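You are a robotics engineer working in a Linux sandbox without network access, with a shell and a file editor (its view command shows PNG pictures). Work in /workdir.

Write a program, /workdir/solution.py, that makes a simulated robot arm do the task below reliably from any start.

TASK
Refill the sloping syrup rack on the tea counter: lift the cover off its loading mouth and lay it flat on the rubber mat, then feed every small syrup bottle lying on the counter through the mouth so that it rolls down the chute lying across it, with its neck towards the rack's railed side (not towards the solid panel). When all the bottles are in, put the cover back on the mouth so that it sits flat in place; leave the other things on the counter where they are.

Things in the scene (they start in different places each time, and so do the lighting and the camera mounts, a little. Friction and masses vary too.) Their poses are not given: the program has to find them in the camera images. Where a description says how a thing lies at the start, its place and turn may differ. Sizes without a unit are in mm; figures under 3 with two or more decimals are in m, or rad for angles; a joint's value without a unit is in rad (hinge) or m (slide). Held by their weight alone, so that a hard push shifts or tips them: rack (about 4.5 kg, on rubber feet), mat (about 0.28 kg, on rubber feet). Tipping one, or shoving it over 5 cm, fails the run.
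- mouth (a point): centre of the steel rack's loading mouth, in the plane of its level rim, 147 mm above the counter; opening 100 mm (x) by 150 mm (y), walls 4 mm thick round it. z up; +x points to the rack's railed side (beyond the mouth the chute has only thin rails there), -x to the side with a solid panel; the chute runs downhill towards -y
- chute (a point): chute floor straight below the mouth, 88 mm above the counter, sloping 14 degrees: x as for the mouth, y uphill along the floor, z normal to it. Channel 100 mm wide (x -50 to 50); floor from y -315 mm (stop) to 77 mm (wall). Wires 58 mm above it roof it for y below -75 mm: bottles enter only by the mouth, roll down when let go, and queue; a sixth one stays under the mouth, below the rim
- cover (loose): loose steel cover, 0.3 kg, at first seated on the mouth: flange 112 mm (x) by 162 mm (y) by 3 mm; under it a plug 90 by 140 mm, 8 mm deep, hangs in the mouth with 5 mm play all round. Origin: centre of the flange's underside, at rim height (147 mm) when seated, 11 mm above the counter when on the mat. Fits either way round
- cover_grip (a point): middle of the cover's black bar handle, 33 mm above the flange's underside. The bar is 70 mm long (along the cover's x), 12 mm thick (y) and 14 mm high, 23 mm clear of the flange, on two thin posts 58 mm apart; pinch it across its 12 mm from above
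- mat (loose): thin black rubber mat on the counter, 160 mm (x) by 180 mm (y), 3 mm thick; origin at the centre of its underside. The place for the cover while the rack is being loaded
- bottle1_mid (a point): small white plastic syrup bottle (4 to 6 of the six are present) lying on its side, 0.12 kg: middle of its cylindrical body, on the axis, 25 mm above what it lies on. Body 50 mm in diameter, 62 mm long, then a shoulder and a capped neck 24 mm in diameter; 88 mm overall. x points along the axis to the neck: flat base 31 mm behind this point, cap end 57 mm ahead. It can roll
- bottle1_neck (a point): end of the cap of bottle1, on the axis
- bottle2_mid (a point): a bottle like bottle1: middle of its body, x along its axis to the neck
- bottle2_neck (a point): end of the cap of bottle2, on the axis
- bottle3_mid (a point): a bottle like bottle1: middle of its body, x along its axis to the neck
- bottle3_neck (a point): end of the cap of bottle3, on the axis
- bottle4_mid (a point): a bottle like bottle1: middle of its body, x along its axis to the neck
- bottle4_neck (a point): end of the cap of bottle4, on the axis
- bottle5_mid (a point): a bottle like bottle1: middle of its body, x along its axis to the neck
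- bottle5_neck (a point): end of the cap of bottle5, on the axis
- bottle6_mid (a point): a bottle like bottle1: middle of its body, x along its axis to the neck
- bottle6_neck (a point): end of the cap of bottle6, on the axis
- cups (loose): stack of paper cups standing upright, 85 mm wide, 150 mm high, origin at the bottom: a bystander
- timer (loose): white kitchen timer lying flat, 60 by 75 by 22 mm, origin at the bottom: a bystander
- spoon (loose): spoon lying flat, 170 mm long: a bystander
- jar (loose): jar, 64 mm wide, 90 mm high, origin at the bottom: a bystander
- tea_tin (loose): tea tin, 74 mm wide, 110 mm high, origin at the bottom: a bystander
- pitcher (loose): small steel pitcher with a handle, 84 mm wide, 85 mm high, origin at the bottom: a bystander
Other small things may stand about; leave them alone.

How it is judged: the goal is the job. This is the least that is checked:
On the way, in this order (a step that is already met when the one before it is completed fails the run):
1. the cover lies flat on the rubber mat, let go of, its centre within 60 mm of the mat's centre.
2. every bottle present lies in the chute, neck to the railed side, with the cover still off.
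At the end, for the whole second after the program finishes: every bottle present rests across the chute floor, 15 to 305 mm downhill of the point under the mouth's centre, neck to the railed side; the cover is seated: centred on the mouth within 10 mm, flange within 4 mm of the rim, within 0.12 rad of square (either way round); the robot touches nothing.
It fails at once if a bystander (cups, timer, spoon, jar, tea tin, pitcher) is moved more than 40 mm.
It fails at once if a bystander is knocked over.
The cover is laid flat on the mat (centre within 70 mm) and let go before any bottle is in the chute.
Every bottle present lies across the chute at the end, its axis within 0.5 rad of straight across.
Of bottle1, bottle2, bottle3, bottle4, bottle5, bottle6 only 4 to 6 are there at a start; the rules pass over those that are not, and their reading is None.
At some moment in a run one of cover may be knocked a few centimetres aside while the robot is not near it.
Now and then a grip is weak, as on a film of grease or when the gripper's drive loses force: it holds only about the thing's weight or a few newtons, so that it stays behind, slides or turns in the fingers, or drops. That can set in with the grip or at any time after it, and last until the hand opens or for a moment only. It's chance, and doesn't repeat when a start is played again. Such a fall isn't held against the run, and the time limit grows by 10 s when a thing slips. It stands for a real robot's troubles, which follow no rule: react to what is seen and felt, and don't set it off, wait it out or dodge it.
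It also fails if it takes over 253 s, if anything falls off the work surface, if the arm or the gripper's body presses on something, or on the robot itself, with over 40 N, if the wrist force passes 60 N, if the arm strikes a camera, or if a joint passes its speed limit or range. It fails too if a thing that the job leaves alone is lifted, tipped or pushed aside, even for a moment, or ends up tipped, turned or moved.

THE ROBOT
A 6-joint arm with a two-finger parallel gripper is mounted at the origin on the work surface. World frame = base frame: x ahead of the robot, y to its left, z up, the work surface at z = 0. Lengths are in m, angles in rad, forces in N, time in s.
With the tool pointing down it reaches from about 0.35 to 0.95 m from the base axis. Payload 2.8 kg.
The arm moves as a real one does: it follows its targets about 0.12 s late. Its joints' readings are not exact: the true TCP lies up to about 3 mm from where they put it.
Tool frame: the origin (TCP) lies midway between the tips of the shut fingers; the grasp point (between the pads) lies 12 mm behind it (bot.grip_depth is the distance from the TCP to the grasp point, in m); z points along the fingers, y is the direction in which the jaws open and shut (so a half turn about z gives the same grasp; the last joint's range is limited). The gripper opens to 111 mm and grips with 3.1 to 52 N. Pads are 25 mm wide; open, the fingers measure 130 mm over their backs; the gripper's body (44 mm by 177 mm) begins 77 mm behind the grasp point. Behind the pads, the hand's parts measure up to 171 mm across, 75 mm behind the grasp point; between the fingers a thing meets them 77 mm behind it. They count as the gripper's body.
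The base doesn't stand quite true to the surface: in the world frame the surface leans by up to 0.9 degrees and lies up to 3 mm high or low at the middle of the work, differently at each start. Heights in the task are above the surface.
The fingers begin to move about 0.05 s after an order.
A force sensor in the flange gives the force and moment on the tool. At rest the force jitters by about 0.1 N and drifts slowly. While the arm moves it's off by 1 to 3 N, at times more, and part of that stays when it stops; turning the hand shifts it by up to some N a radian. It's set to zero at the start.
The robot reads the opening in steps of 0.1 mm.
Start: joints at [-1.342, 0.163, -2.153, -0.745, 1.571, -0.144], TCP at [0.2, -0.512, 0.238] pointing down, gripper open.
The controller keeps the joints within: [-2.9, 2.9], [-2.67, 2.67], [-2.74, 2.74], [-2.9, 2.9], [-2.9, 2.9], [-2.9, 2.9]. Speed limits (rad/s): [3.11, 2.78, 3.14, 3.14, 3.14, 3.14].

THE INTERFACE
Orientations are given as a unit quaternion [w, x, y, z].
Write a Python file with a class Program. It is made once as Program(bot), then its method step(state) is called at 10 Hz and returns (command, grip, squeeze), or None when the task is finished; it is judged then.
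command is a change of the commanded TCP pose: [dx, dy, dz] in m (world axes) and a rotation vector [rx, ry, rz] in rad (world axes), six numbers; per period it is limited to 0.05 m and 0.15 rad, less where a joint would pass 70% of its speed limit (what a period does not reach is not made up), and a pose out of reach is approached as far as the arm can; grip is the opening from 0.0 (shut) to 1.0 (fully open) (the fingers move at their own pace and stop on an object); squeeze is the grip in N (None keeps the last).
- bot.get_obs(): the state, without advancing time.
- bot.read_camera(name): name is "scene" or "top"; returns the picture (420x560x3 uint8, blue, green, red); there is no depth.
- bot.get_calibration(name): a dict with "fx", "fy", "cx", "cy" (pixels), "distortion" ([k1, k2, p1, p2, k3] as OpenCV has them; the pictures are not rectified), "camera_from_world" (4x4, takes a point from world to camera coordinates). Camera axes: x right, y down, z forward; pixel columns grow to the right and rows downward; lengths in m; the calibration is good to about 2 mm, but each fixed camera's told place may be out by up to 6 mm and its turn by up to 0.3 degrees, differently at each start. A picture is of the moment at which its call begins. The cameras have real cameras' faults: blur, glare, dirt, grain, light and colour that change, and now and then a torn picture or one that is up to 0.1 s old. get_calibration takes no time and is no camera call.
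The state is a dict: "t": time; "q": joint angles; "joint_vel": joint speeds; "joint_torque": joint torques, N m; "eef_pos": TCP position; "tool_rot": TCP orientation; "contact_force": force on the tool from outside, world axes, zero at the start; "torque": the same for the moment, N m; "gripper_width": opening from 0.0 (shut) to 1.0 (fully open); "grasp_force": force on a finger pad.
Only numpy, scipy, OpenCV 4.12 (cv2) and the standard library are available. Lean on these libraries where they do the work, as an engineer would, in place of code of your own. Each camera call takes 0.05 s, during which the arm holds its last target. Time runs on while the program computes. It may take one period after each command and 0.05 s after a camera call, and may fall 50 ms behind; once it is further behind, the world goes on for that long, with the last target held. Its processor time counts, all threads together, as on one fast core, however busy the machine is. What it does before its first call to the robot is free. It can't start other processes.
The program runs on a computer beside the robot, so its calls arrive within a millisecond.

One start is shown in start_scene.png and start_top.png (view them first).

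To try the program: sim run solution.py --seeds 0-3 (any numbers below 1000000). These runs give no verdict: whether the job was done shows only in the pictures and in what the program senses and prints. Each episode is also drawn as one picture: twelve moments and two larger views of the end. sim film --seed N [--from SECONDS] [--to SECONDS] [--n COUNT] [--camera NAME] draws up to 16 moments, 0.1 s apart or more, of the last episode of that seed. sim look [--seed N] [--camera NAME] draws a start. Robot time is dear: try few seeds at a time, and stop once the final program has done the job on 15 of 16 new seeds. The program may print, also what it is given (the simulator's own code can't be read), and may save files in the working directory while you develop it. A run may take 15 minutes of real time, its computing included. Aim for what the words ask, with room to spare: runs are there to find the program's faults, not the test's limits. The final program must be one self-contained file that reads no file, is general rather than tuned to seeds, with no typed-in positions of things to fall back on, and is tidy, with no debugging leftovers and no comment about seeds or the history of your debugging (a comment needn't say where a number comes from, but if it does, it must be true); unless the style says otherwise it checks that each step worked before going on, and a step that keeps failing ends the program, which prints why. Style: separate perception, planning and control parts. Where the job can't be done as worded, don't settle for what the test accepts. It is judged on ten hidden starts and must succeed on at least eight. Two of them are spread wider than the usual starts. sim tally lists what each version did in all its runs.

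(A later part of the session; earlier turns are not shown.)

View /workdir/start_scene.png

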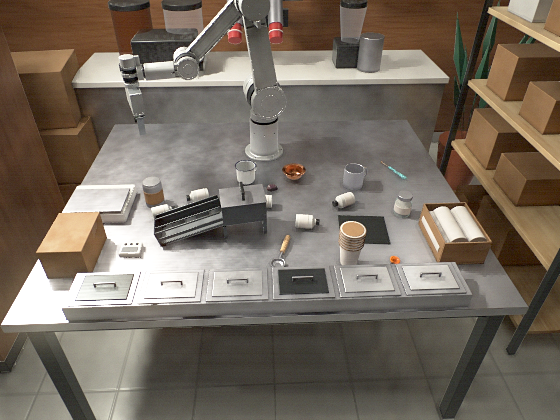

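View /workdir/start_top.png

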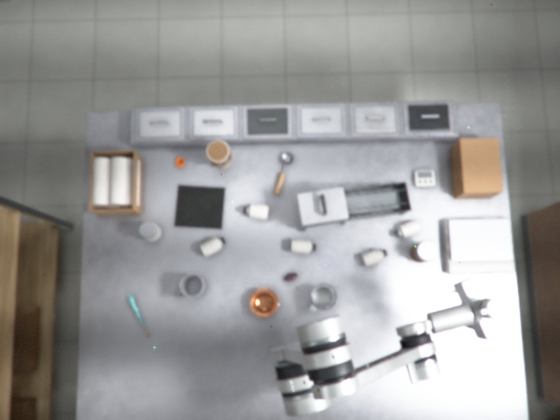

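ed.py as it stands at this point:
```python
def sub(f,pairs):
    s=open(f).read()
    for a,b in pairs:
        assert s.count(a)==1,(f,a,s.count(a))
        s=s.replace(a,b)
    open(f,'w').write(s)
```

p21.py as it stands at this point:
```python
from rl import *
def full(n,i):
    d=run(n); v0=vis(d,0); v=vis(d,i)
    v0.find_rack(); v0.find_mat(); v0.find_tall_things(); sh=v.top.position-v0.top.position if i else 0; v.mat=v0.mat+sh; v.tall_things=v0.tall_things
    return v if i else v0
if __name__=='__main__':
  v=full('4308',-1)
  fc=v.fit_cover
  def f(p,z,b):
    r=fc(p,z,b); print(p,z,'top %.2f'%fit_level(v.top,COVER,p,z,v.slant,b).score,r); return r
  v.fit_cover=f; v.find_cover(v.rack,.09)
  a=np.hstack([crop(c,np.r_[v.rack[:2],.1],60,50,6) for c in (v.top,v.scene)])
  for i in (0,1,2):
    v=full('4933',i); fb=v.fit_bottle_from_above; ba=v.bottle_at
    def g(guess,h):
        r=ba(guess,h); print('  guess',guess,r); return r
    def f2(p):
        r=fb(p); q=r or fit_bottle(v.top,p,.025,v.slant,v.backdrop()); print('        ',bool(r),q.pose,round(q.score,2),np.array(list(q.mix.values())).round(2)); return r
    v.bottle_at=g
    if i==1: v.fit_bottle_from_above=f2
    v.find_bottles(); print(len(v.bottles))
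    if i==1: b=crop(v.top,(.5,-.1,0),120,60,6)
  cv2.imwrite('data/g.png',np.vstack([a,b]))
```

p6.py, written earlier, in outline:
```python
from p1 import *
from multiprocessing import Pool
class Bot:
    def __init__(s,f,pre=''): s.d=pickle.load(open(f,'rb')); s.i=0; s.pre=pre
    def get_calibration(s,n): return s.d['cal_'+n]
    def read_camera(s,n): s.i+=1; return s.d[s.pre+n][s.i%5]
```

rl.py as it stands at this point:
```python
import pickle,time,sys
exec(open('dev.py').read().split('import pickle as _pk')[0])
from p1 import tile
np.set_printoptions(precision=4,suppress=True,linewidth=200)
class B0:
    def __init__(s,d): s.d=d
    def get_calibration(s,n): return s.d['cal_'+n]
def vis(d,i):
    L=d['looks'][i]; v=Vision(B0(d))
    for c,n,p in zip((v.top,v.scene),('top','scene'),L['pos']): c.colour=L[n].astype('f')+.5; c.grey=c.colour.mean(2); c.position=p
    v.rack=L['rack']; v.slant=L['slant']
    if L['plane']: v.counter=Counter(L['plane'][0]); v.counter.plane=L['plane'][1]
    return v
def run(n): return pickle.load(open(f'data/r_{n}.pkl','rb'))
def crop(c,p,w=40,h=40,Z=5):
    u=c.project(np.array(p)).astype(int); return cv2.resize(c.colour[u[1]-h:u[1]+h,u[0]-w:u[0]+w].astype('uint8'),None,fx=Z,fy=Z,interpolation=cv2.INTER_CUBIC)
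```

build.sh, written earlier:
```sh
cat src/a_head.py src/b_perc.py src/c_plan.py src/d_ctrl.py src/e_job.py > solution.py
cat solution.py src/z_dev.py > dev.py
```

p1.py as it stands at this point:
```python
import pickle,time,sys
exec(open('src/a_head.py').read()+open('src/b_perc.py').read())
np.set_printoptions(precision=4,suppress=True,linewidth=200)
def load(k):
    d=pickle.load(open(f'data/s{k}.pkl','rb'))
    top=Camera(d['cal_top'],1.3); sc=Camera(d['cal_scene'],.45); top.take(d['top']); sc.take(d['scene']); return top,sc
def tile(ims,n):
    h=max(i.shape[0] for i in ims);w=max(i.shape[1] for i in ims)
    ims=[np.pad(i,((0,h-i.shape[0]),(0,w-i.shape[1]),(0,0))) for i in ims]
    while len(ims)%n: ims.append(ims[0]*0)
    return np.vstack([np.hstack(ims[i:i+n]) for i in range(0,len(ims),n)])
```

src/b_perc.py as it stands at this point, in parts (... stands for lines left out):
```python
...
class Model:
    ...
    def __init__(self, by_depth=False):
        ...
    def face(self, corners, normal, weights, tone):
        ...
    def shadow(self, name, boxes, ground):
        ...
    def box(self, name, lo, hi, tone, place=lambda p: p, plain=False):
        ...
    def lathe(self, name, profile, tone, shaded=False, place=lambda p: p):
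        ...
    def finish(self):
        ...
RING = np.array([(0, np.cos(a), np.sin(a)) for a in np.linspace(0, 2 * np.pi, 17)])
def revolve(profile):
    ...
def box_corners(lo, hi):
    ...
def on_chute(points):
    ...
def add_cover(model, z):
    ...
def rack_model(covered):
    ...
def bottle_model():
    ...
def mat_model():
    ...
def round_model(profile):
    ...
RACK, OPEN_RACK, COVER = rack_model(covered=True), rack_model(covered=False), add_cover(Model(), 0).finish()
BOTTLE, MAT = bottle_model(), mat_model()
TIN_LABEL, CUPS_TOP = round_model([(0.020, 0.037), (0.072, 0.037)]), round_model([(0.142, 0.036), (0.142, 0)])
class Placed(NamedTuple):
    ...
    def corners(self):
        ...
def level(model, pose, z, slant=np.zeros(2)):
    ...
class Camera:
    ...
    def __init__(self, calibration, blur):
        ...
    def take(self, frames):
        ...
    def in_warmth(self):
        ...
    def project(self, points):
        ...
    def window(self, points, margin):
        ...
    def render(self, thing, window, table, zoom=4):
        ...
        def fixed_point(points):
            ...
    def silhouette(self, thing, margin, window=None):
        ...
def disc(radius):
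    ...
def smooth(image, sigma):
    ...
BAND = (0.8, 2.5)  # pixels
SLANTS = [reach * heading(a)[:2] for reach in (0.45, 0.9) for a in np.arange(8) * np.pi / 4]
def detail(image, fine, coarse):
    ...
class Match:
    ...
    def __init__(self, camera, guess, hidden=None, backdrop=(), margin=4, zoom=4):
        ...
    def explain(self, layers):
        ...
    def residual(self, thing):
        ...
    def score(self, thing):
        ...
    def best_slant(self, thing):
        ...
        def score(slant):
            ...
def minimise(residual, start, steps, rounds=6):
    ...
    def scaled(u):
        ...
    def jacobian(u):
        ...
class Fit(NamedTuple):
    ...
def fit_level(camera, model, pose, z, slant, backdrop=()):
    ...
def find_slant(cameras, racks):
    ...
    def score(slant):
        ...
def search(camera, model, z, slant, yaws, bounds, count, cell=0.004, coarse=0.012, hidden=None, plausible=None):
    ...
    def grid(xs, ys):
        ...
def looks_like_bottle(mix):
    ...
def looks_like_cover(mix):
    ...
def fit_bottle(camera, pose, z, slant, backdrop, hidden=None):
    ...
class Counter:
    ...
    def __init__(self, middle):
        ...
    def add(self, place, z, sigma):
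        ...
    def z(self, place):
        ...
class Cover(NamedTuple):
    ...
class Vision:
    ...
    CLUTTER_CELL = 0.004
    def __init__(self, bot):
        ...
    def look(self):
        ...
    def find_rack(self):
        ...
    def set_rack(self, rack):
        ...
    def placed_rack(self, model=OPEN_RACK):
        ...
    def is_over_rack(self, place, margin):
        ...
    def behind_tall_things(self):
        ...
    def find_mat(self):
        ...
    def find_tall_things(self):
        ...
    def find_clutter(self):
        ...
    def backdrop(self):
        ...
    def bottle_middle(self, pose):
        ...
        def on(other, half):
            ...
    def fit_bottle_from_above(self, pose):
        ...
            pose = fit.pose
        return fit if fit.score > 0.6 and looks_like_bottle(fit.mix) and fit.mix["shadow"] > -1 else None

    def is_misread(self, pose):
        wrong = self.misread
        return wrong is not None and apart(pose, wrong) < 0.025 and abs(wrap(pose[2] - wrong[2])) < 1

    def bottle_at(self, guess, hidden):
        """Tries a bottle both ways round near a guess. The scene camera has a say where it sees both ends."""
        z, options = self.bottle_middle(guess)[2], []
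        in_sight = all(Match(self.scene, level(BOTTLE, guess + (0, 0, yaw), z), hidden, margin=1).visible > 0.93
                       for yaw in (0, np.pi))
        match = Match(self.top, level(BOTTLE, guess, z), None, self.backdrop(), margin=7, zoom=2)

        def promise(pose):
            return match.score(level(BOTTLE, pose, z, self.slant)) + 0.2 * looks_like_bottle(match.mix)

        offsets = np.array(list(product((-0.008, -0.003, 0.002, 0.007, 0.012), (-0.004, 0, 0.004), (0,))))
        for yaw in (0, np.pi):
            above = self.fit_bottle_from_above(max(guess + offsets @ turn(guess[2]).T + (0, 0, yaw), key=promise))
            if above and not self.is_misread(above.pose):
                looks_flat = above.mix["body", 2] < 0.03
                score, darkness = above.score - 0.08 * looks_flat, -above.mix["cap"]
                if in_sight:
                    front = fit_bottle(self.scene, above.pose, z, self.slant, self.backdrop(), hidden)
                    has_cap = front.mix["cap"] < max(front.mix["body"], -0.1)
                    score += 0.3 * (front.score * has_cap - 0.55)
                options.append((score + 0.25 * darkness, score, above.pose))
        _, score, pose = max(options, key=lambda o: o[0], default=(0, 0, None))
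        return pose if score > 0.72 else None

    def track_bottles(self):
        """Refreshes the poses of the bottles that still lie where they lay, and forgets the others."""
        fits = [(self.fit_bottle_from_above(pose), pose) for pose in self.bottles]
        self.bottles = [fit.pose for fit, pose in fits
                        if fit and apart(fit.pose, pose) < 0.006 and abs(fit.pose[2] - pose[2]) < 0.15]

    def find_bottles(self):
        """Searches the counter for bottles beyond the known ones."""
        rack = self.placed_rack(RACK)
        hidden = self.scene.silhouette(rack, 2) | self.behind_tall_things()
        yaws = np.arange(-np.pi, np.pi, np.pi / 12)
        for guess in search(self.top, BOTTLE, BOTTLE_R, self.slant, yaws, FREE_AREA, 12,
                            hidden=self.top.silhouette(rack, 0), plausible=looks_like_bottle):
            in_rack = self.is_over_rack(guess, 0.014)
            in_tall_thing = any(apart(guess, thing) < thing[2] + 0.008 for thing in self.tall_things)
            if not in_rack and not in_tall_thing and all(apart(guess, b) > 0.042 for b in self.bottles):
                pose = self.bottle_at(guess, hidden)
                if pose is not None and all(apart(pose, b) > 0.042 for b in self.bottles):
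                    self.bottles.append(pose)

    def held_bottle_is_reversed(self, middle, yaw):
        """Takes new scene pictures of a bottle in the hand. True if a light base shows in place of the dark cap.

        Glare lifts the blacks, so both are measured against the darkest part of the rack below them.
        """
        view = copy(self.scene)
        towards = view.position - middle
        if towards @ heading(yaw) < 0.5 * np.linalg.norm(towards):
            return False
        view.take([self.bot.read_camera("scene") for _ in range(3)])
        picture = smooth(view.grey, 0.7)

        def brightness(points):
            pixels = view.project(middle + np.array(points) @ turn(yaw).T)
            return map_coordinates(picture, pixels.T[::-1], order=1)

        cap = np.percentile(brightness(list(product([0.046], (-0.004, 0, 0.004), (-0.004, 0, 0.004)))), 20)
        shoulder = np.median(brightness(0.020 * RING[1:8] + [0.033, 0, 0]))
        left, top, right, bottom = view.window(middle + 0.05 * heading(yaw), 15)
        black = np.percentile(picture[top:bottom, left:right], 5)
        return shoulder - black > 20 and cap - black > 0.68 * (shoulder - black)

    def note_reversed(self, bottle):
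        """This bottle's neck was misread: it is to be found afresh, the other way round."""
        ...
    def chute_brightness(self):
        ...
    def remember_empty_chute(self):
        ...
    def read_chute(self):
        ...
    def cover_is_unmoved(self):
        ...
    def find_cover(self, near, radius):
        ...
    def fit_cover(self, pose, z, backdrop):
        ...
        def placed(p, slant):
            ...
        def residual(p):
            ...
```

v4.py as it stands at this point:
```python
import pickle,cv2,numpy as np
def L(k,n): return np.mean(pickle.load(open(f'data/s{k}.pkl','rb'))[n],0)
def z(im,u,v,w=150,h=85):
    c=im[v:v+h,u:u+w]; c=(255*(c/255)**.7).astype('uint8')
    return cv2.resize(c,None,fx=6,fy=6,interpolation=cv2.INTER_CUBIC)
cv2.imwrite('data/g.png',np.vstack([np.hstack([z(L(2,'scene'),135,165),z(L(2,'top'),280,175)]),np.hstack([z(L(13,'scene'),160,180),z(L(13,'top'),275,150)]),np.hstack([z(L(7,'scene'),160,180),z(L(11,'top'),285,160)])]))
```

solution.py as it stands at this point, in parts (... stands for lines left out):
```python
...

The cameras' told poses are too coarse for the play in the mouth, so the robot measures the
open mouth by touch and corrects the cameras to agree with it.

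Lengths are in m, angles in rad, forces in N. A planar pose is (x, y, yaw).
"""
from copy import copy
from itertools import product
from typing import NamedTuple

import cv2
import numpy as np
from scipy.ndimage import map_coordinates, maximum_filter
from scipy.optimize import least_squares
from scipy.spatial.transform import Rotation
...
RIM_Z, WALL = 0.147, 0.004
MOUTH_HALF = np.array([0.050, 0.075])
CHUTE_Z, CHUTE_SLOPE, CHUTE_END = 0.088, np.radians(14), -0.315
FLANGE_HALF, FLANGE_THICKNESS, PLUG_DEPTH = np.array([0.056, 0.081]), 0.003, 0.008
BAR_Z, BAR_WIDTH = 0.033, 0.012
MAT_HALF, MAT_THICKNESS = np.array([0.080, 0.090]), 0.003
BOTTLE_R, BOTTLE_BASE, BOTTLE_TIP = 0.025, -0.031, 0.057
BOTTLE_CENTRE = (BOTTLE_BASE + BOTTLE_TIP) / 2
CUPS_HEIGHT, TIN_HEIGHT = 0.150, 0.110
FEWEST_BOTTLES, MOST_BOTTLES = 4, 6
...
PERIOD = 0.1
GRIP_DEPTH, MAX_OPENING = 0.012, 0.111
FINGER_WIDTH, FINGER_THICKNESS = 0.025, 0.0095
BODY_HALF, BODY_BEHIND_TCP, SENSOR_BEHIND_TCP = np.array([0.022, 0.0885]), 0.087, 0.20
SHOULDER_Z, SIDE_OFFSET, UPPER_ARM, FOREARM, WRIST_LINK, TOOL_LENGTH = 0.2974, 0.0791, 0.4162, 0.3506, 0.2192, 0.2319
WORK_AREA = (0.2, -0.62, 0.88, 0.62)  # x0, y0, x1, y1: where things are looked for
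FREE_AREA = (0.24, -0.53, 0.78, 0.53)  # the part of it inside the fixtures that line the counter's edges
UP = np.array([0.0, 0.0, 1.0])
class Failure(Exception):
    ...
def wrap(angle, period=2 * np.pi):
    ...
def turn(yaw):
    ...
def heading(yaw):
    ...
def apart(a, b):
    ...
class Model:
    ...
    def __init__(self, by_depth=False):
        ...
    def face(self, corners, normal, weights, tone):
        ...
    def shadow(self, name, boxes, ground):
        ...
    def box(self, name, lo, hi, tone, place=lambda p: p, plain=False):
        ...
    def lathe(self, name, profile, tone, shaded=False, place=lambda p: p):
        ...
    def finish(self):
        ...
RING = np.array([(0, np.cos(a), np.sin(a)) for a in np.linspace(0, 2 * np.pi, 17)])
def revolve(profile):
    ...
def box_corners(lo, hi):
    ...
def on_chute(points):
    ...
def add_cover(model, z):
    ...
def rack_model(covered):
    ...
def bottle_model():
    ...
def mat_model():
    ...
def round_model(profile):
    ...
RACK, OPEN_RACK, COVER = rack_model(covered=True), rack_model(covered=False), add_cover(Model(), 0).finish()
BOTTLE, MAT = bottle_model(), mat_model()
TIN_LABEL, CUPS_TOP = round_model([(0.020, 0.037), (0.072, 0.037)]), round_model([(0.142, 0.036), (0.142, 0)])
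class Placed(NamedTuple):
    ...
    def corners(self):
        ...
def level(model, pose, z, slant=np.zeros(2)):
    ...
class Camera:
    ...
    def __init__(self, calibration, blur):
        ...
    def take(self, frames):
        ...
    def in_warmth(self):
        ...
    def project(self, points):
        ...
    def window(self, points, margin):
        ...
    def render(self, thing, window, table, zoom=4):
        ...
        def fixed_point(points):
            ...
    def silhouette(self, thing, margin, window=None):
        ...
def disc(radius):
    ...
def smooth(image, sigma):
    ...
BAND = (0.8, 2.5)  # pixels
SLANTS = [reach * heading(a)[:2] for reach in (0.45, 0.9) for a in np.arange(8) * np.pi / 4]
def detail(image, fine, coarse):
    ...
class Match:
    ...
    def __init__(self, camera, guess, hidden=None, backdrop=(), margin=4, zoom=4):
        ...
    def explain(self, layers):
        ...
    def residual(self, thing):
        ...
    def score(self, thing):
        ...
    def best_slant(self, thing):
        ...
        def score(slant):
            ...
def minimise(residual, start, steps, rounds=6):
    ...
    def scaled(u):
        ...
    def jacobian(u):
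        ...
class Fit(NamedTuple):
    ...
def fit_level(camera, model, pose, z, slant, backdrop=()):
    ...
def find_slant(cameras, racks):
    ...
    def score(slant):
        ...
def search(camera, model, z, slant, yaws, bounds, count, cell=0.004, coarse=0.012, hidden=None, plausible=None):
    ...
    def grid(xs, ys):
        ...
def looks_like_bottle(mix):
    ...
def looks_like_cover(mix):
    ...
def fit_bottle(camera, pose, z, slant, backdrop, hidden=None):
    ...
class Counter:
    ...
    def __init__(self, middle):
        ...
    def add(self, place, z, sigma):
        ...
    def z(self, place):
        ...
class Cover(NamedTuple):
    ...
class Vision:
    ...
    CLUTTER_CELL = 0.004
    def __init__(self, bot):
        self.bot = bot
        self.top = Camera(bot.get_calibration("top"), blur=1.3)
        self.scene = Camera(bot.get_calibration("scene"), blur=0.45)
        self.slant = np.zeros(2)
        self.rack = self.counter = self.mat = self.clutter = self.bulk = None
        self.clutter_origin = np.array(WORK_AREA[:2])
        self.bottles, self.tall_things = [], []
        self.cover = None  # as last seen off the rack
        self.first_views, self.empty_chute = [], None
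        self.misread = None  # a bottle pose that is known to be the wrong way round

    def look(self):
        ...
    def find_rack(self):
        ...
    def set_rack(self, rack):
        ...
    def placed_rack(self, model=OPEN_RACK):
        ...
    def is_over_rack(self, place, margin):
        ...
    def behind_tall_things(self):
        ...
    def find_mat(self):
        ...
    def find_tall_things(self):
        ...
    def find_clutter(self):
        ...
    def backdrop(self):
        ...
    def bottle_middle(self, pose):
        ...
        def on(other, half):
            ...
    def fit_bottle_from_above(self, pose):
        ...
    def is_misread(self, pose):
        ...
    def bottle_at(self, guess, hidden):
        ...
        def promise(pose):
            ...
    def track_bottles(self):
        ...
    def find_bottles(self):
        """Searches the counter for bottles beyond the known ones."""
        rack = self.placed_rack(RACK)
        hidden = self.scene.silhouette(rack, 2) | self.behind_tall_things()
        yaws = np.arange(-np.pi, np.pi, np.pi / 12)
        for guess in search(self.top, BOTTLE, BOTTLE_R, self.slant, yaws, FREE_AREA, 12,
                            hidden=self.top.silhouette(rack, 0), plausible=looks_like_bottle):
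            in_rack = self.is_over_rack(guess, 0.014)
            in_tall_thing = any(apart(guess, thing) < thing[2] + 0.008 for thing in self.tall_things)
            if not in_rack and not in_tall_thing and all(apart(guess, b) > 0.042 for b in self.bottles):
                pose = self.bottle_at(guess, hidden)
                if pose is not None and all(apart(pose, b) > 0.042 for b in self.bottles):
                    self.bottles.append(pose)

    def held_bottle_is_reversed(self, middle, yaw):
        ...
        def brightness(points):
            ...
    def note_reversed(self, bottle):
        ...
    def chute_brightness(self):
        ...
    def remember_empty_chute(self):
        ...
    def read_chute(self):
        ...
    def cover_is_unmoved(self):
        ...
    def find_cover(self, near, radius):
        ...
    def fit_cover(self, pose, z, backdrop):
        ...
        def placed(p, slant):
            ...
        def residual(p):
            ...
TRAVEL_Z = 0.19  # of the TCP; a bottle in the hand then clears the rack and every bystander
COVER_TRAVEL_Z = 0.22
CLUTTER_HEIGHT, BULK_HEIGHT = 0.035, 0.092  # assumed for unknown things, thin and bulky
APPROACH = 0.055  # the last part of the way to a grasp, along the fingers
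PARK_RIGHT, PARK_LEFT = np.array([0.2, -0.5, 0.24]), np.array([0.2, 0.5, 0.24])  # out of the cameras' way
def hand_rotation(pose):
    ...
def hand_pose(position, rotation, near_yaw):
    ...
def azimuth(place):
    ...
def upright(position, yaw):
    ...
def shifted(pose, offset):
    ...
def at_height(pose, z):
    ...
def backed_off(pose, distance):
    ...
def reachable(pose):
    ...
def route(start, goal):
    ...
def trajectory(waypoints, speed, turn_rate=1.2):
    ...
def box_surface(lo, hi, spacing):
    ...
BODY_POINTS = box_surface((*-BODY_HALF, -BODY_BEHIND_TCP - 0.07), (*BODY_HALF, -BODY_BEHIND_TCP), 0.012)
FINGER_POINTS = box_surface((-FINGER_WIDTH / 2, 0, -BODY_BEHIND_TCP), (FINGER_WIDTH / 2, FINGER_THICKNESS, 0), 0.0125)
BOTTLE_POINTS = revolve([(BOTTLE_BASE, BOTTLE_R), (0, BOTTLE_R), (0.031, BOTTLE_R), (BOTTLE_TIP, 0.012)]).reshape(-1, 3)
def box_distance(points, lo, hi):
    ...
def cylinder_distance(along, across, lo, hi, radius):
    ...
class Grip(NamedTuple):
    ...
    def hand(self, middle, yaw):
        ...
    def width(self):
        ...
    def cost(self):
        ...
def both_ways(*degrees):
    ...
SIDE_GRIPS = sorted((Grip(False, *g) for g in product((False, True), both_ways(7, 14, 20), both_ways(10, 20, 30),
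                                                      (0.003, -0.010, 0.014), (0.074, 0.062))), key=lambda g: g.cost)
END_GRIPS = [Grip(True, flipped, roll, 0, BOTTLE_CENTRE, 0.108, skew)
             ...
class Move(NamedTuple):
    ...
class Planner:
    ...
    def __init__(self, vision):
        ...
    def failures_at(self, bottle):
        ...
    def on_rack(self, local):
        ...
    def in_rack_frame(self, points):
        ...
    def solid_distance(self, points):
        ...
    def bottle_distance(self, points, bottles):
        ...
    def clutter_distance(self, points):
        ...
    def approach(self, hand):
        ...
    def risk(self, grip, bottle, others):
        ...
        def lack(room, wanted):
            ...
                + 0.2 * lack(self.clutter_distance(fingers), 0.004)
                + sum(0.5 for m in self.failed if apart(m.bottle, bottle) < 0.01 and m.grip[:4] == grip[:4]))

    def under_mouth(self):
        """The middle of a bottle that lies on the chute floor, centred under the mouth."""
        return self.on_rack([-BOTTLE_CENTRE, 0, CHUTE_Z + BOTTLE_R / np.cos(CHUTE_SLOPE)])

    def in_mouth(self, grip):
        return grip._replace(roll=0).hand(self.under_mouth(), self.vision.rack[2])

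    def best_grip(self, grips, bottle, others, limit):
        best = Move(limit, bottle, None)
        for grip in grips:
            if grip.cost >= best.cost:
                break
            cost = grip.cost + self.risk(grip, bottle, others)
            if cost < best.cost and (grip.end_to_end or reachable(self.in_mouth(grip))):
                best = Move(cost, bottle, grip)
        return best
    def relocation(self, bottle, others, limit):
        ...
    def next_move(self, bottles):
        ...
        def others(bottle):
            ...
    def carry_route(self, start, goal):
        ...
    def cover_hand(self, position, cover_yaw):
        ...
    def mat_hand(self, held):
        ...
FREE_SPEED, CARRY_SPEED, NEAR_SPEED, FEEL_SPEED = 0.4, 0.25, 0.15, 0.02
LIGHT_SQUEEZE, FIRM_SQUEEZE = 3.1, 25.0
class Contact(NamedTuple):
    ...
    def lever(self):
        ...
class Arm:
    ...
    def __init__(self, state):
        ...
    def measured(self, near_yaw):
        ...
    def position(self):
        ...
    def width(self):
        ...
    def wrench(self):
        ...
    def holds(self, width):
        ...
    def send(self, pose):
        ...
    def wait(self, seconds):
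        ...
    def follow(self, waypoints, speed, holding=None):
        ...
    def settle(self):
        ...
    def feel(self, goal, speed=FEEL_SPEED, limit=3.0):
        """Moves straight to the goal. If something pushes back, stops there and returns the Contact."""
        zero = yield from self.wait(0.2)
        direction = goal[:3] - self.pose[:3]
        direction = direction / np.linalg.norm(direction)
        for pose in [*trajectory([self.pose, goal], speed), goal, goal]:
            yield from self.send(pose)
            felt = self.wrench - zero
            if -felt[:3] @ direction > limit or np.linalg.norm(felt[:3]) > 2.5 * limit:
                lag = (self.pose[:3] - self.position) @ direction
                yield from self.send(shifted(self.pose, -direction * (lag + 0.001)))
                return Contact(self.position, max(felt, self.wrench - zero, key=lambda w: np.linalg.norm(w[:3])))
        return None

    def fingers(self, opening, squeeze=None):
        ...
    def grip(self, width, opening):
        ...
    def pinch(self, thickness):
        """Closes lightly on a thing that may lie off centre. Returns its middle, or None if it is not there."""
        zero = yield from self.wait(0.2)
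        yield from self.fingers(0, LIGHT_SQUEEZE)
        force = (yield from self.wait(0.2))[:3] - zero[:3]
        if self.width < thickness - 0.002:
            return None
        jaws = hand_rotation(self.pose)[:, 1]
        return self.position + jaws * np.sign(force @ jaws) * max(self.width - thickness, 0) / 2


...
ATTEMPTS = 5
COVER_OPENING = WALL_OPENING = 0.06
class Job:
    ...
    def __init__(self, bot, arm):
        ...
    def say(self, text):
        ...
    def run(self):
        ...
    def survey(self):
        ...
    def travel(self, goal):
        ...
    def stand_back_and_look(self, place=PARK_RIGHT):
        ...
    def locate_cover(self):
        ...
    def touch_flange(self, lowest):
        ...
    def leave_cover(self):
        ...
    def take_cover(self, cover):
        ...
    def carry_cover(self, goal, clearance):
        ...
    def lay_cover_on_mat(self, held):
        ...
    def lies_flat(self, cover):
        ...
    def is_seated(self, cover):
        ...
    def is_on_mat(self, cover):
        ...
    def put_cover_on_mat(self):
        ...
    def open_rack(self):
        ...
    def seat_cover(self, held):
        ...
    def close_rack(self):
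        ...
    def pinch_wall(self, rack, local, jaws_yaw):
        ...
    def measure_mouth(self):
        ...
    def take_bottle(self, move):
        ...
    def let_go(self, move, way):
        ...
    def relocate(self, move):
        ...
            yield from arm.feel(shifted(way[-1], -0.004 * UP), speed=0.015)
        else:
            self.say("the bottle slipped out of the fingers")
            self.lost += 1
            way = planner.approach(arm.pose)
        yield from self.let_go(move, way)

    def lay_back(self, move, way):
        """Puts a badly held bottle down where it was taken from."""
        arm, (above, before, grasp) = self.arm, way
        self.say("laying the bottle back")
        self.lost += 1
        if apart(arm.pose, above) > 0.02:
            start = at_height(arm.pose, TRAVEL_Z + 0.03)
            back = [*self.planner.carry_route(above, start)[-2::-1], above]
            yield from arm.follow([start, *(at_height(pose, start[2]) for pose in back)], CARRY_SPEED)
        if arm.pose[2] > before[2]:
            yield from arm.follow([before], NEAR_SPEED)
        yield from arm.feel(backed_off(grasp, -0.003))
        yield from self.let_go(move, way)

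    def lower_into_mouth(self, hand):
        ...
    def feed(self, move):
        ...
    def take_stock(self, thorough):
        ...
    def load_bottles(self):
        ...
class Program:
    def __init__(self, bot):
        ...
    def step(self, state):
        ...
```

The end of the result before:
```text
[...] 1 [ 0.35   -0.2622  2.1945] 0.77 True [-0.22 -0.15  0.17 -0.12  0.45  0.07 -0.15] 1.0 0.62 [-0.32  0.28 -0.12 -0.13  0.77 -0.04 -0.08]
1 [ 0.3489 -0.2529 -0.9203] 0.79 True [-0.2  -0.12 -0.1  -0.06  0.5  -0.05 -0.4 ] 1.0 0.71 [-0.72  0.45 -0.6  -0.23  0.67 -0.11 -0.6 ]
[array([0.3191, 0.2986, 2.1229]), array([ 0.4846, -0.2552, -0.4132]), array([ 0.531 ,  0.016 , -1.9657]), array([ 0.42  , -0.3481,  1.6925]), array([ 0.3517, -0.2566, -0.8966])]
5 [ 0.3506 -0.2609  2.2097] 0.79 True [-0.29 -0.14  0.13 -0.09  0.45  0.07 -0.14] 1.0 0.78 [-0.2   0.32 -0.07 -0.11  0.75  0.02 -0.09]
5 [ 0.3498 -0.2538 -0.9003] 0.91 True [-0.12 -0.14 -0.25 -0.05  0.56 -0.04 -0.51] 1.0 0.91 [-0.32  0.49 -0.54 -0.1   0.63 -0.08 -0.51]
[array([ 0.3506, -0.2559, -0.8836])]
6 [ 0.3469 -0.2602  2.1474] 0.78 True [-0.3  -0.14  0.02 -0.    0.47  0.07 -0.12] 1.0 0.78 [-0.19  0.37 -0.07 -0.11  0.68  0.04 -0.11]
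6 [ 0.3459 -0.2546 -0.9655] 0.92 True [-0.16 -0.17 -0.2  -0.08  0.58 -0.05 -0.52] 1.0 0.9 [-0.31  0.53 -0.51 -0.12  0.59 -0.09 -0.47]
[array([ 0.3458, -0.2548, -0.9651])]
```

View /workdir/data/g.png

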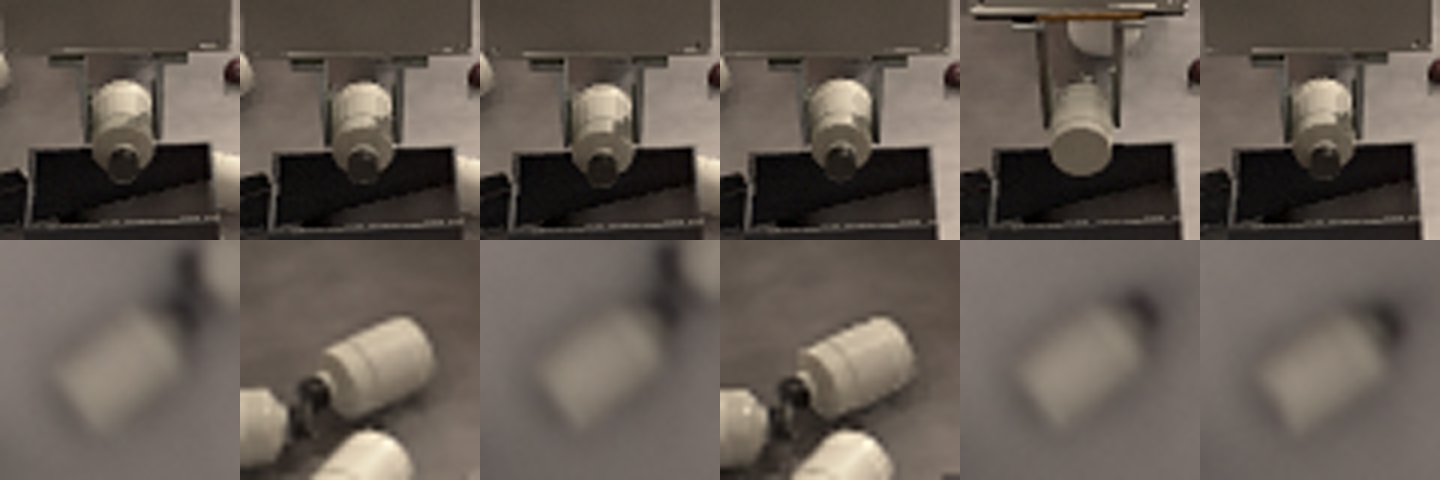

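```bash
cd /workdir && export OMP_NUM_THREADS=1 && mv data/s177213.pkl data/s46.pkl && python - <<'E'
from ed import sub
sub('src/b_perc.py',[
("(-0.004, 0, 0.004)))), 20)\n        shoulder = np.median(brightness(0.020 * RING[1:8] + [0.033, 0, 0]))\n",
"""(-0.004, 0, 0.004)))), 30)
        shoulder = max(np.median(brightness(list(product([0.036], beside, (-0.002, 0.002, 0.006)))))
                       for beside in ((0.016, 0.019), (-0.016, -0.019)))
"""),
("shoulder - black > 20 and cap - black > 0.68 *","shoulder - black > 20 and cap - black > 0.7 *"),
("def bottle_at(self, guess, hidden):","def bottle_at(self, guess):"),
("""        z, options = self.bottle_middle(guess)[2], []
""","""        z, options = self.bottle_middle(guess)[2], []
        hidden = self.scene.silhouette(self.placed_rack(RACK), 2) | self.behind_tall_things()
"""),
("""        hidden = self.scene.silhouette(rack, 2) | self.behind_tall_things()
""",""),
("self.bottle_at(guess, hidden)","self.bottle_at(guess)"),
('''and forgets the others."""
        fits = [(self.fit_bottle_from_above(pose), pose) for pose in self.bottles]
        self.bottles = [fit.pose for fit, pose in fits
                        if fit and apart(fit.pose, pose) < 0.006 and abs(fit.pose[2] - pose[2]) < 0.15]
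''','''and forgets the others.

        One that does not show clearly is tried both ways round again.
        """
        poses = []
        for pose in self.bottles:
            fit = self.fit_bottle_from_above(pose)
            if fit and apart(fit.pose, pose) < 0.006 and abs(fit.pose[2] - pose[2]) < 0.15:
                poses.append(fit.pose if fit.score > 0.87 and fit.mix["cap"] < -0.25 else self.bottle_at(fit.pose))
        self.bottles = [pose for pose in poses if pose is not None]
'''),
])
E
sh build.sh; cat > p25.py <<'E'
from p21 import *
from p6 import Bot
v=full('3406',5); v.bottles=[np.array([.3508,-.2614,2.214])]; t=time.process_time(); v.track_bottles(); print(v.bottles,time.process_time()-t)
v=Vision(Bot('data/s46.pkl')); v.look(); v.find_rack(); v.find_mat(); v.find_tall_things()
fb=v.fit_bottle_from_above; ba=v.bottle_at
def g(guess):
    r=ba(guess); print('  guess',guess,r); return r
def f2(p):
    r=fb(p); q=r or fit_bottle(v.top,p,.025,v.slant,v.backdrop()); print('        ',bool(r),q.pose,round(q.score,2),np.array(list(q.mix.values())).round(2)); return r
v.bottle_at=g; v.fit_bottle_from_above=f2; v.find_bottles(); print(v.bottles)
cv2.imwrite('data/g.png',np.vstack([crop(c,(.5,-.25,0),70,40,7) for c in (v.top,v.scene)]))
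E
python p25.py
```

View /workdir/data/g.png

```text
[array([ 0.3508, -0.2556,  5.3946])] 0.2926794319999999
         True [ 0.4222  0.1365 -1.4405] 0.96 [-0.17 -0.1   0.11  0.05  0.61  0.01 -0.52]
         True [0.4237 0.1269 1.6712] 0.84 [-0.28 -0.11  0.3   0.02  0.62  0.05 -0.26]
  guess [ 0.428   0.138  -1.5708] [ 0.4222  0.1365 -1.4405]
         True [0.3547 0.3138 2.1935] 0.96 [-0.27 -0.04 -0.35  0.08  0.66 -0.02 -0.43]
         False [0.352  0.3177 5.324 ] 0.77 [-0.26 -0.07 -0.01 -0.07  0.59  0.06 -0.12]
  guess [0.352  0.314  2.0944] [0.3547 0.3138 2.1935]
         True [ 0.559  -0.4449  0.8434] 0.91 [-0.45 -0.58 -0.06 -0.1   0.13 -0.01 -0.64]
         False [ 0.5579 -0.444   3.8493] 0.76 [-0.45 -0.5   0.65  0.07  0.08 -0.04 -0.01]
  guess [ 0.556  -0.438   0.7854] [ 0.559  -0.4449  0.8434]
         False [ 0.7459  0.4667 -1.154 ] 0.71 [-0.04  0.05 -0.54  0.05 -0.11  0.01 -0.39]
         False [0.7352 0.4695 2.0838] 0.58 [-0.26  0.02  0.02 -0.   -0.03 -0.04 -0.01]
  guess [ 0.736   0.47   -1.0472] None
         True [ 0.4648 -0.0793  2.1087] 0.63 [-0.19 -0.29 -0.35 -0.07  0.48  0.07 -0.26]
         True [ 0.4676 -0.0779  5.2921] 0.94 [-0.26 -0.29  0.04 -0.03  0.5  -0.01 -0.57]
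  guess [ 0.464  -0.074   2.0944] [ 0.4676 -0.0779  5.2921]
         False [ 0.4858 -0.2158 -3.1031] 0.68 [-0.15 -0.08 -0.16  0.22 -0.24  0.04 -0.45]
         True [ 0.4696 -0.2362  0.5182] 0.93 [-0.38 -0.55  0.   -0.04  0.4  -0.03 -0.56]
  guess [ 0.488  -0.218  -3.1416] [ 0.4696 -0.2362  0.5182]
         False [0.7388 0.384  1.0889] 0.48 [-0.09 -0.16 -0.12  0.01  0.14  0.01 -0.45]
         False [0.7493 0.4104 4.2274] 0.63 [-0.12  0.17 -0.21  0.05 -0.43  0.24 -0.11]
  guess [0.744  0.394  1.0472] None
         False [ 0.7684  0.4649 -1.7883] 0.58 [-0.05  0.1  -0.54  0.03 -0.18 -0.01 -0.29]
         False [0.768  0.4596 1.2518] 0.4 [-0.1  -0.06  0.32 -0.02 -0.06  0.04 -0.03]
  guess [ 0.772   0.466  -1.8326] None
         False [0.6493 0.3398 1.6163] -1.53 [-0.06 -0.76  0.05 -0.22 -0.35 -0.11 -1.14]
         False [0.6582 0.339  4.6147] -1.1 [-0.15  0.75 -1.44  1.87 -2.39  0.07 -1.97]
  guess [0.66   0.346  1.5708] None
         False [ 0.3622  0.0505 -2.5921] 0.69 [-0.27  0.03 -0.65  0.03 -0.01  0.02 -0.46]
         False [0.3383 0.0345 0.507 ] 0.79 [-0.11 -0.08 -0.06 -0.02 -0.12  0.4   0.01]
  guess [ 0.356  0.046 -2.618] None
         False [ 0.3323 -0.0003  1.8639] 0.62 [-0.09  0.19 -0.37  0.01 -0.41 -0.19 -0.32]
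         False [0.3266 0.0082 5.024 ] 0.46 [-0.35  0.17 -0.14 -0.07 -0.4   0.22 -0.02]
  guess [ 0.332  -0.002   1.8326] None
[array([ 0.4222,  0.1365, -1.4405]), array([0.3547, 0.3138, 2.1935]), array([ 0.559 , -0.4449,  0.8434]), array([ 0.4676, -0.0779,  5.2921]), array([ 0.4696, -0.2362,  0.5182])]
```

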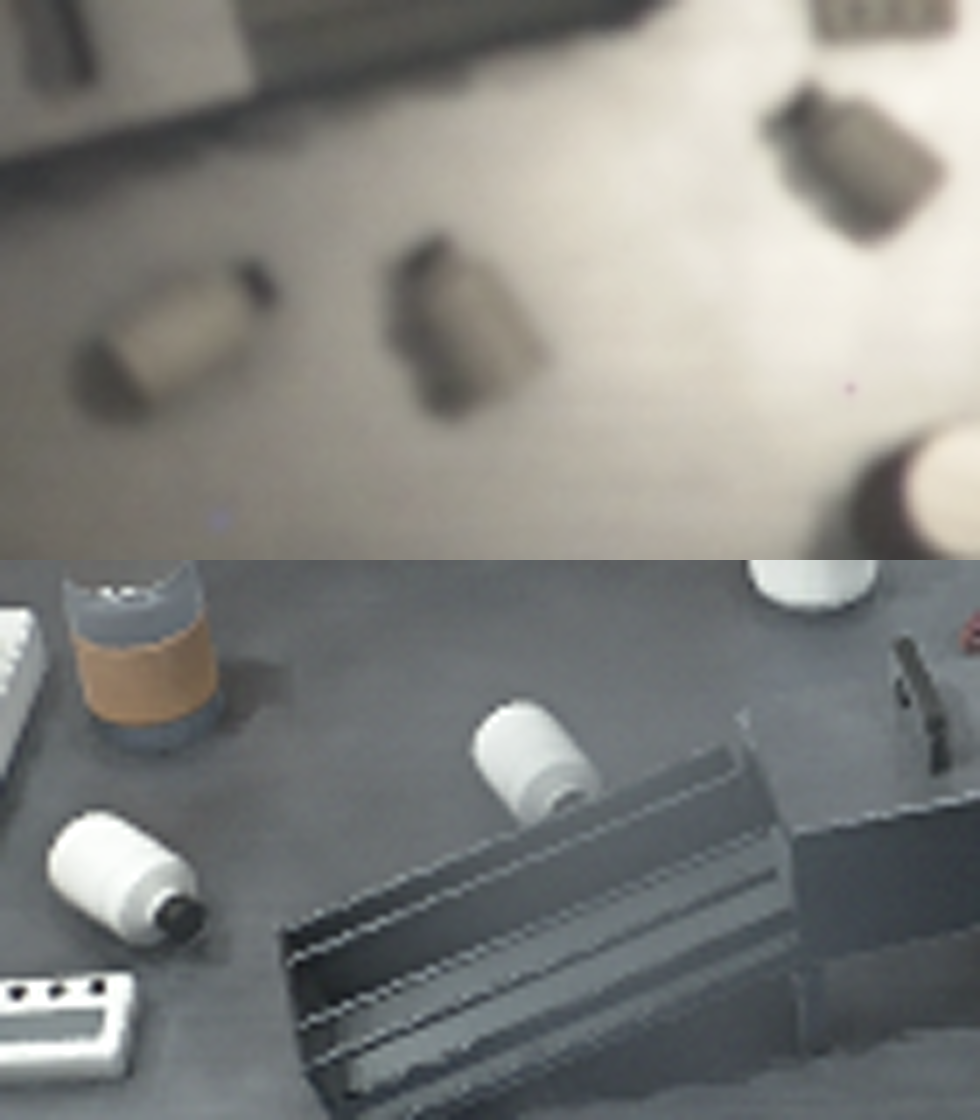

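```bash
cd /workdir && export OMP_NUM_THREADS=1 && cat > p26.py <<'E'
from p21 import *
from p6 import Bot
from multiprocessing import Pool
def one(a):
    if isinstance(a,int):
        v=Vision(Bot(f'data/s{a}.pkl')); v.look(); v.find_rack(); v.find_mat(); v.find_tall_things()
    else: v=full(*a)
    v.find_bottles(); v.bot=None
    return a,v
if __name__=='__main__':
  R=['0566','4095','8410','4308','5683','9134','4933','4904','3406']
  if len(sys.argv)>1: pickle.dump(Pool(4).map(one,list(range(47))+[(n,i) for n in R for i in (0,1)]),open('data/V.pkl','wb'))
  V=pickle.load(open('data/V.pkl','rb'))
  def two(k):
    a,v=V[k]; rack=v.placed_rack(RACK); o=[]
    for sl in (v.slant,np.zeros(2),v.slant*.5,-v.slant):
      t=time.process_time()
      G=search(v.top,BOTTLE,BOTTLE_R,sl,np.arange(-np.pi,np.pi,np.pi/12),FREE_AREA,12,hidden=v.top.silhouette(rack,0),plausible=looks_like_bottle)
      t=time.process_time()-t; r=[]
      for b in v.bottles:
        i=int(np.argmin([apart(g,b) for g in G])); r.append((i,apart(G[i],b),abs(wrap(G[i][2]-b[2],np.pi))))
      o.append(r)
    return np.array(o).transpose(1,0,2),t,[k]*len(v.bottles)
  X=Pool(4).map(two,range(len(V))); K=sum([x[2] for x in X],[]); print(X[0][1],[(a,len(v.bottles)) for a,v in V[46:]]); X=np.concatenate([x[0] for x in X])
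  bad=(X[...,1]>.016)|(X[...,2]>.35); print(len(X),bad.sum(0),(bad[:,0,None]&bad).sum(0))
  for i in np.flatnonzero(bad[:,0]): print(V[K[i]][0],V[K[i]][1].slant,X[i].round(3).tolist())
E
python p26.py 1
```

```text
0.253669012 [(46, 5), (('0566', 0), 4), (('0566', 1), 4), (('4095', 0), 6), (('4095', 1), 6), (('8410', 0), 5), (('8410', 1), 5), (('4308', 0), 4), (('4308', 1), 4), (('5683', 0), 5), (('5683', 1), 5), (('9134', 0), 6), (('9134', 1), 6), (('4933', 0), 6), (('4933', 1), 6), (('4904', 0), 4), (('4904', 1), 4), (('3406', 0), 5), (('3406', 1), 5)]
319 [0 2 0 3] [0 0 0 0]
```

```bash
cd /workdir && export OMP_NUM_THREADS=1 && cat > p27.py <<'E'
from rl import *
T=[]
for n in sys.argv[1:]:
    d=run(n); last=-1; row=[]
    for i in range(1,len(d['looks'])):
        v=vis(d,i); rk=v.placed_rack()
        xs=np.linspace(.07,-.07,70); ys=np.linspace(.0,-.34,170)
        P=on_chute(np.stack(np.broadcast_arrays(xs[:,None],ys[None,:],.035),-1).reshape(-1,3))@rk.rotation.T+rk.origin
        im=cv2.remap(v.top.colour,v.top.project(P).reshape(70,170,2).astype('f'),None,cv2.INTER_CUBIC)
        if i==1: e=v.chute_brightness(); v.empty_chute=e; continue
        v.empty_chute=e; q=((v.chute_brightness()-e)/e)[:,1].clip(0,1).sum()
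        if q>last+.5 and q>.5: last=q; row.append(cv2.resize((im*200/np.percentile(im,99)).clip(0,255).astype('uint8'),None,fx=1.7,fy=1.7))
    T+=(row+[np.zeros_like(row[0])]*6)[:6]
cv2.imwrite('data/g.png',tile(T,6))
E
python p27.py 7470 9618 0566 4095 8410 4308 5683 9134 4933 4904 3406
```

View /workdir/data/g.png

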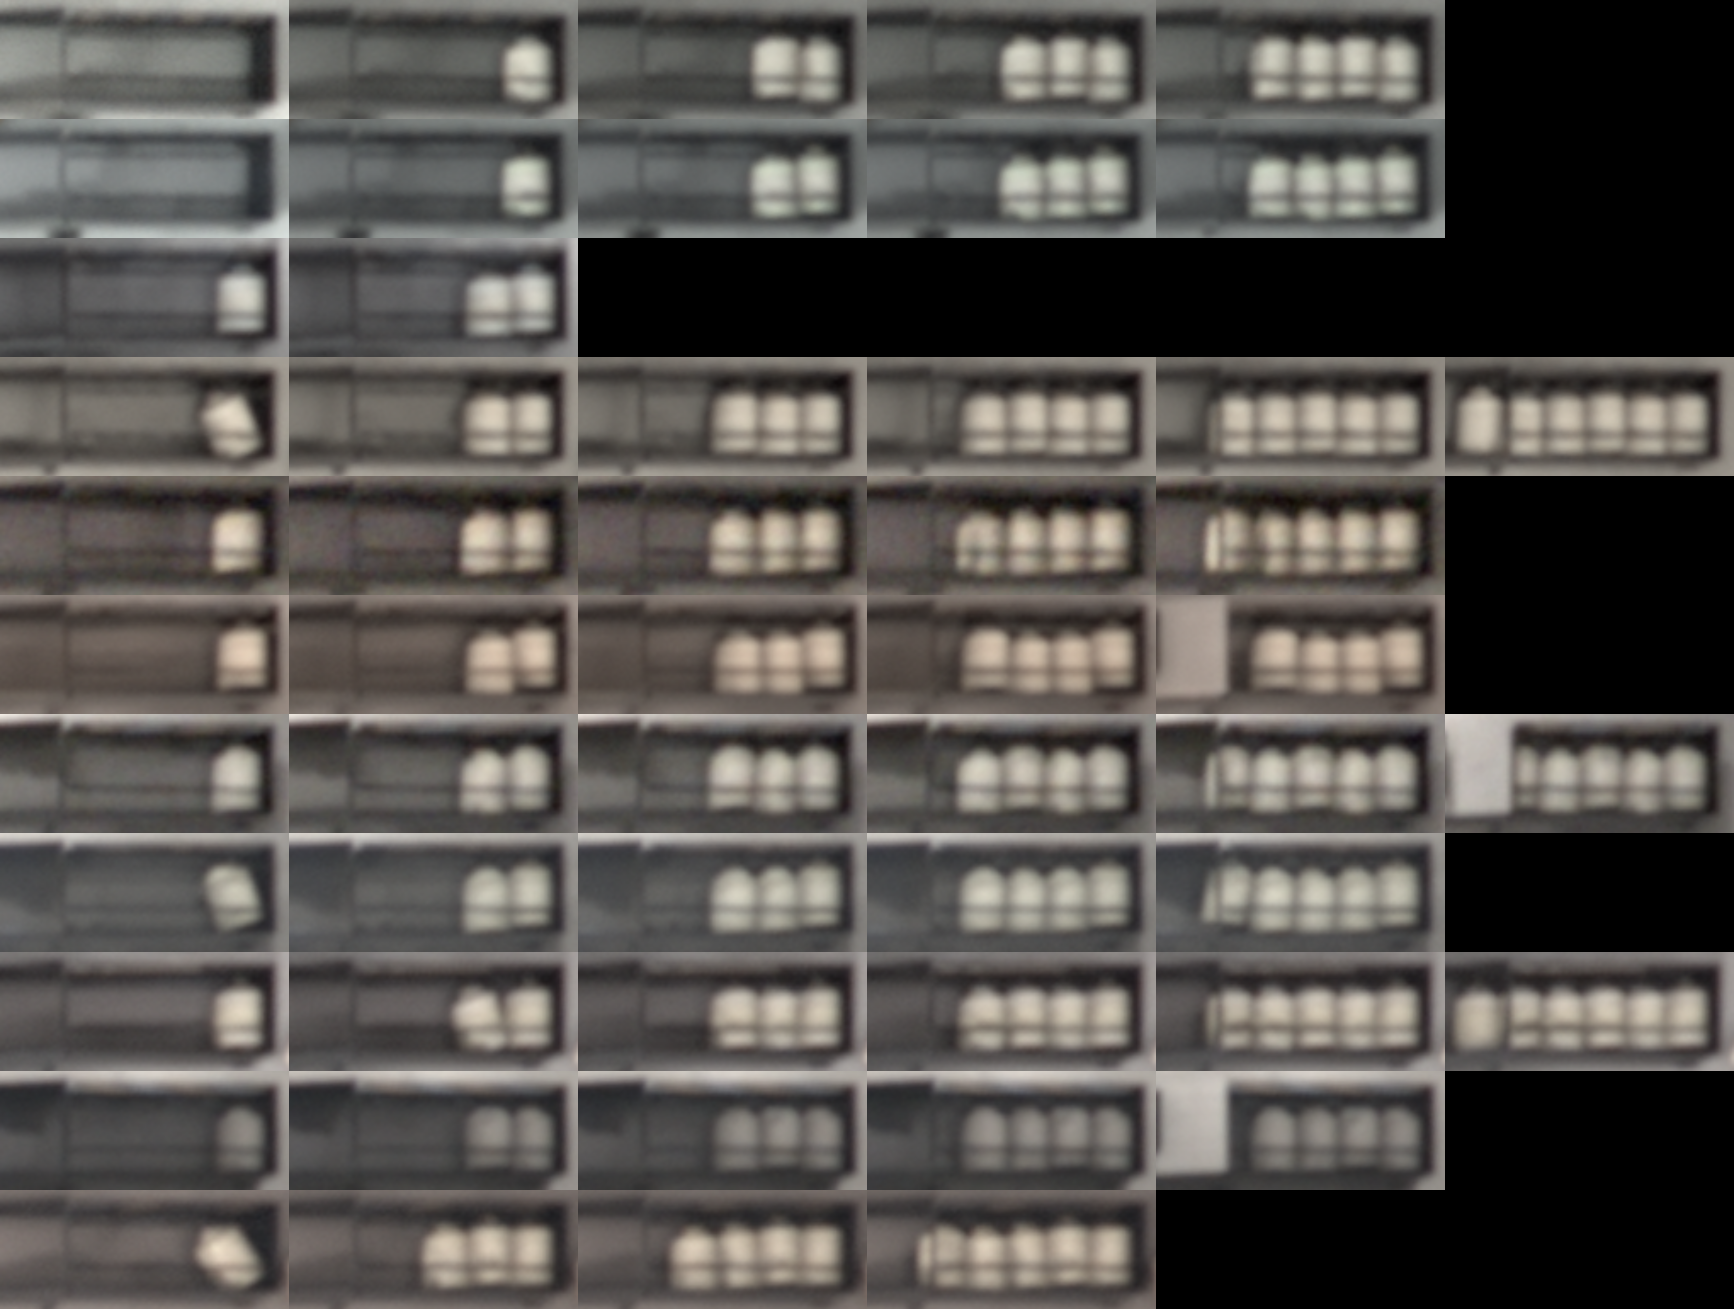

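```bash
cd /workdir && python - <<'E'
from ed import sub
sub('src/c_plan.py',[
("""    def in_mouth(self, grip):
        return grip._replace(roll=0).hand(self.under_mouth(), self.vision.rack[2])
""",'''    def in_mouth(self, grip):
        """The hand's pose for letting go. The cap leads a little, so that the bottle drifts towards the panel.

        The flat base runs steadily along the panel, whereas a cap that rubs on the rails swings the bottle round.
        """
        return grip._replace(roll=0).hand(self.under_mouth(), self.vision.rack[2] - 0.02)
''')])
sub('src/a_head.py',[("import product","import cycle, product")])
sub('src/b_perc.py',[
("        self.misread = None","        self.shadow_lengths = cycle((1, 0.5))  # varied between searches, as the light differs from place to place\n        self.misread = None"),
("""        for guess in search(self.top, BOTTLE, BOTTLE_R, self.slant, yaws""","""        for guess in search(self.top, BOTTLE, BOTTLE_R, self.slant * next(self.shadow_lengths), yaws"""),
])
sub('src/e_job.py',[("yield from arm.feel(backed_off(grasp, -0.003))","yield from arm.feel(backed_off(grasp, 0.008))\n        yield from arm.feel(backed_off(grasp, -0.003), speed=0.01)")])
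E
sh build.sh; awk 'length>120{print FILENAME": "FNR}' solution.py; grep -n "def lay_back" -A18 solution.py
```

```text
1511:    def lay_back(self, move, way):
1512-        """Puts a badly held bottle down where it was taken from."""
1513-        arm, (above, before, grasp) = self.arm, way
1514-        self.say("laying the bottle back")
1515-        self.lost += 1
1516-        if apart(arm.pose, above) > 0.02:
1517-            start = at_height(arm.pose, TRAVEL_Z + 0.03)
1518-            back = [*self.planner.carry_route(above, start)[-2::-1], above]
1519-            yield from arm.follow([start, *(at_height(pose, start[2]) for pose in back)], CARRY_SPEED)
1520-        if arm.pose[2] > before[2]:
1521-            yield from arm.follow([before], NEAR_SPEED)
1522-        yield from arm.feel(backed_off(grasp, 0.008))
1523-        yield from arm.feel(backed_off(grasp, -0.003), speed=0.01)
1524-        yield from self.let_go(move, way)
1525-
1526-    def lower_into_mouth(self, hand):
1527-        """Lowers the held bottle to the chute floor, stepping along its axis if an end lands on the rim.
1528-
1529-        Returns by how much it touched down higher than expected, or None if it does not go in.
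```

```bash
cd /workdir && python - <<'E'
from ed import sub
sub('src/e_job.py',[("yield from arm.feel(backed_off(grasp, 0.008))\n        yield from arm.feel(backed_off(grasp, -0.003), speed=0.01)","yield from arm.feel(backed_off(grasp, -0.003))")])
sub('src/d_ctrl.py',[("""        zero = yield from self.wait(0.2)
        direction = goal""","""        speed *= np.clip(np.hypot(*goal[:2]) / 0.65, 0.6, 1)  # the arm is stiffer near its base
        zero = yield from self.wait(0.2)
        direction = goal""")])
E
sh build.sh; time sim run solution.py --seeds 400-403
```

```text
seed 400: ran (188.92 s, 22.67 s of it while the program computed)
  peaks (forces smoothed over 0.04 s; joint_speed as a share of its limit): {'wrist_N': 27.9, 'joint_speed': 0.52}
  printed:
      4.8 s  found the rack, the mat and 5 bottles
     35.1 s  the mouth is 1 mm from where it was seen
     58.3 s  the cover lies on the mat
     77.2 s  1 in the chute, 4 on the counter
     94.7 s  2 in the chute, 3 on the counter
    112.0 s  3 in the chute, 2 on the counter
    128.7 s  4 in the chute, 1 on the counter
    164.8 s  4 in the chute, 0 on the counter
    164.8 s  warning: 5 bottles were let go on the chute floor, but only 4 are seen queuing
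    186.3 s  done: 5 bottles are in the rack and the cover is seated
seed 401: ran (174.61 s, 24.11 s of it while the program computed)
  peaks (forces smoothed over 0.04 s; joint_speed as a share of its limit): {'wrist_N': 23.15, 'joint_speed': 0.5}
  printed:
      4.2 s  found the rack, the mat and 5 bottles
     35.7 s  the mouth is 2 mm from where it was seen
     38.3 s  the cover lies on the mat
     59.0 s  1 in the chute, 4 on the counter
     76.3 s  2 in the chute, 3 on the counter
     94.1 s  3 in the chute, 2 on the counter
    111.3 s  4 in the chute, 1 on the counter
    148.8 s  4 in the chute, 0 on the counter
    148.8 s  warning: 5 bottles were let go on the chute floor, but only 4 are seen queuing
    171.8 s  done: 5 bottles are in the rack and the cover is seated
seed 402: ran (207.13 s, 25.18 s of it while the program computed)
  peaks (forces smoothed over 0.04 s; joint_speed as a share of its limit): {'wrist_N': 30.92, 'joint_speed': 0.59}
  printed:
      4.4 s  found the rack, the mat and 6 bottles
     35.2 s  the mouth is 3 mm from where it was seen
     38.1 s  the cover lies on the mat
     59.8 s  1 in the chute, 5 on the counter
     78.2 s  2 in the chute, 4 on the counter
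     96.2 s  3 in the chute, 3 on the counter
    114.1 s  4 in the chute, 2 on the counter
    131.7 s  4 in the chute, 1 on the counter
    131.7 s  moving a bottle to where the hand has room
    149.1 s  5 in the chute, 1 on the counter
    183.2 s  6 in the chute, 0 on the counter
    204.8 s  done: 6 bottles are in the rack and the cover is seated
seed 403: ran (183.03 s, 16.38 s of it while the program computed)
  peaks (forces smoothed over 0.04 s; joint_speed as a share of its limit): {'wrist_N': 25.28, 'joint_speed': 0.56}
  printed:
      4.4 s  found the rack, the mat and 5 bottles
     35.0 s  the mouth is 6 mm from where it was seen
     59.2 s  the cover lies on the mat
     80.8 s  1 in the chute, 4 on the counter
     97.6 s  2 in the chute, 3 on the counter
    114.8 s  3 in the chute, 2 on the counter
    131.1 s  4 in the chute, 1 on the counter
    156.9 s  5 in the chute, 0 on the counter
    180.5 s  done: 5 bottles are in the rack and the cover is seated
seed 400 drawn, picture: /workdir/pics/film_71_400.png
seed 401 drawn, picture: /workdir/pics/film_71_401.png
seed 402 drawn, picture: /workdir/pics/film_71_402.png
seed 403 drawn, picture: /workdir/pics/film_71_403.png
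4 run

real	4m52.093s
user	0m0.026s
sys	0m0.005s
```

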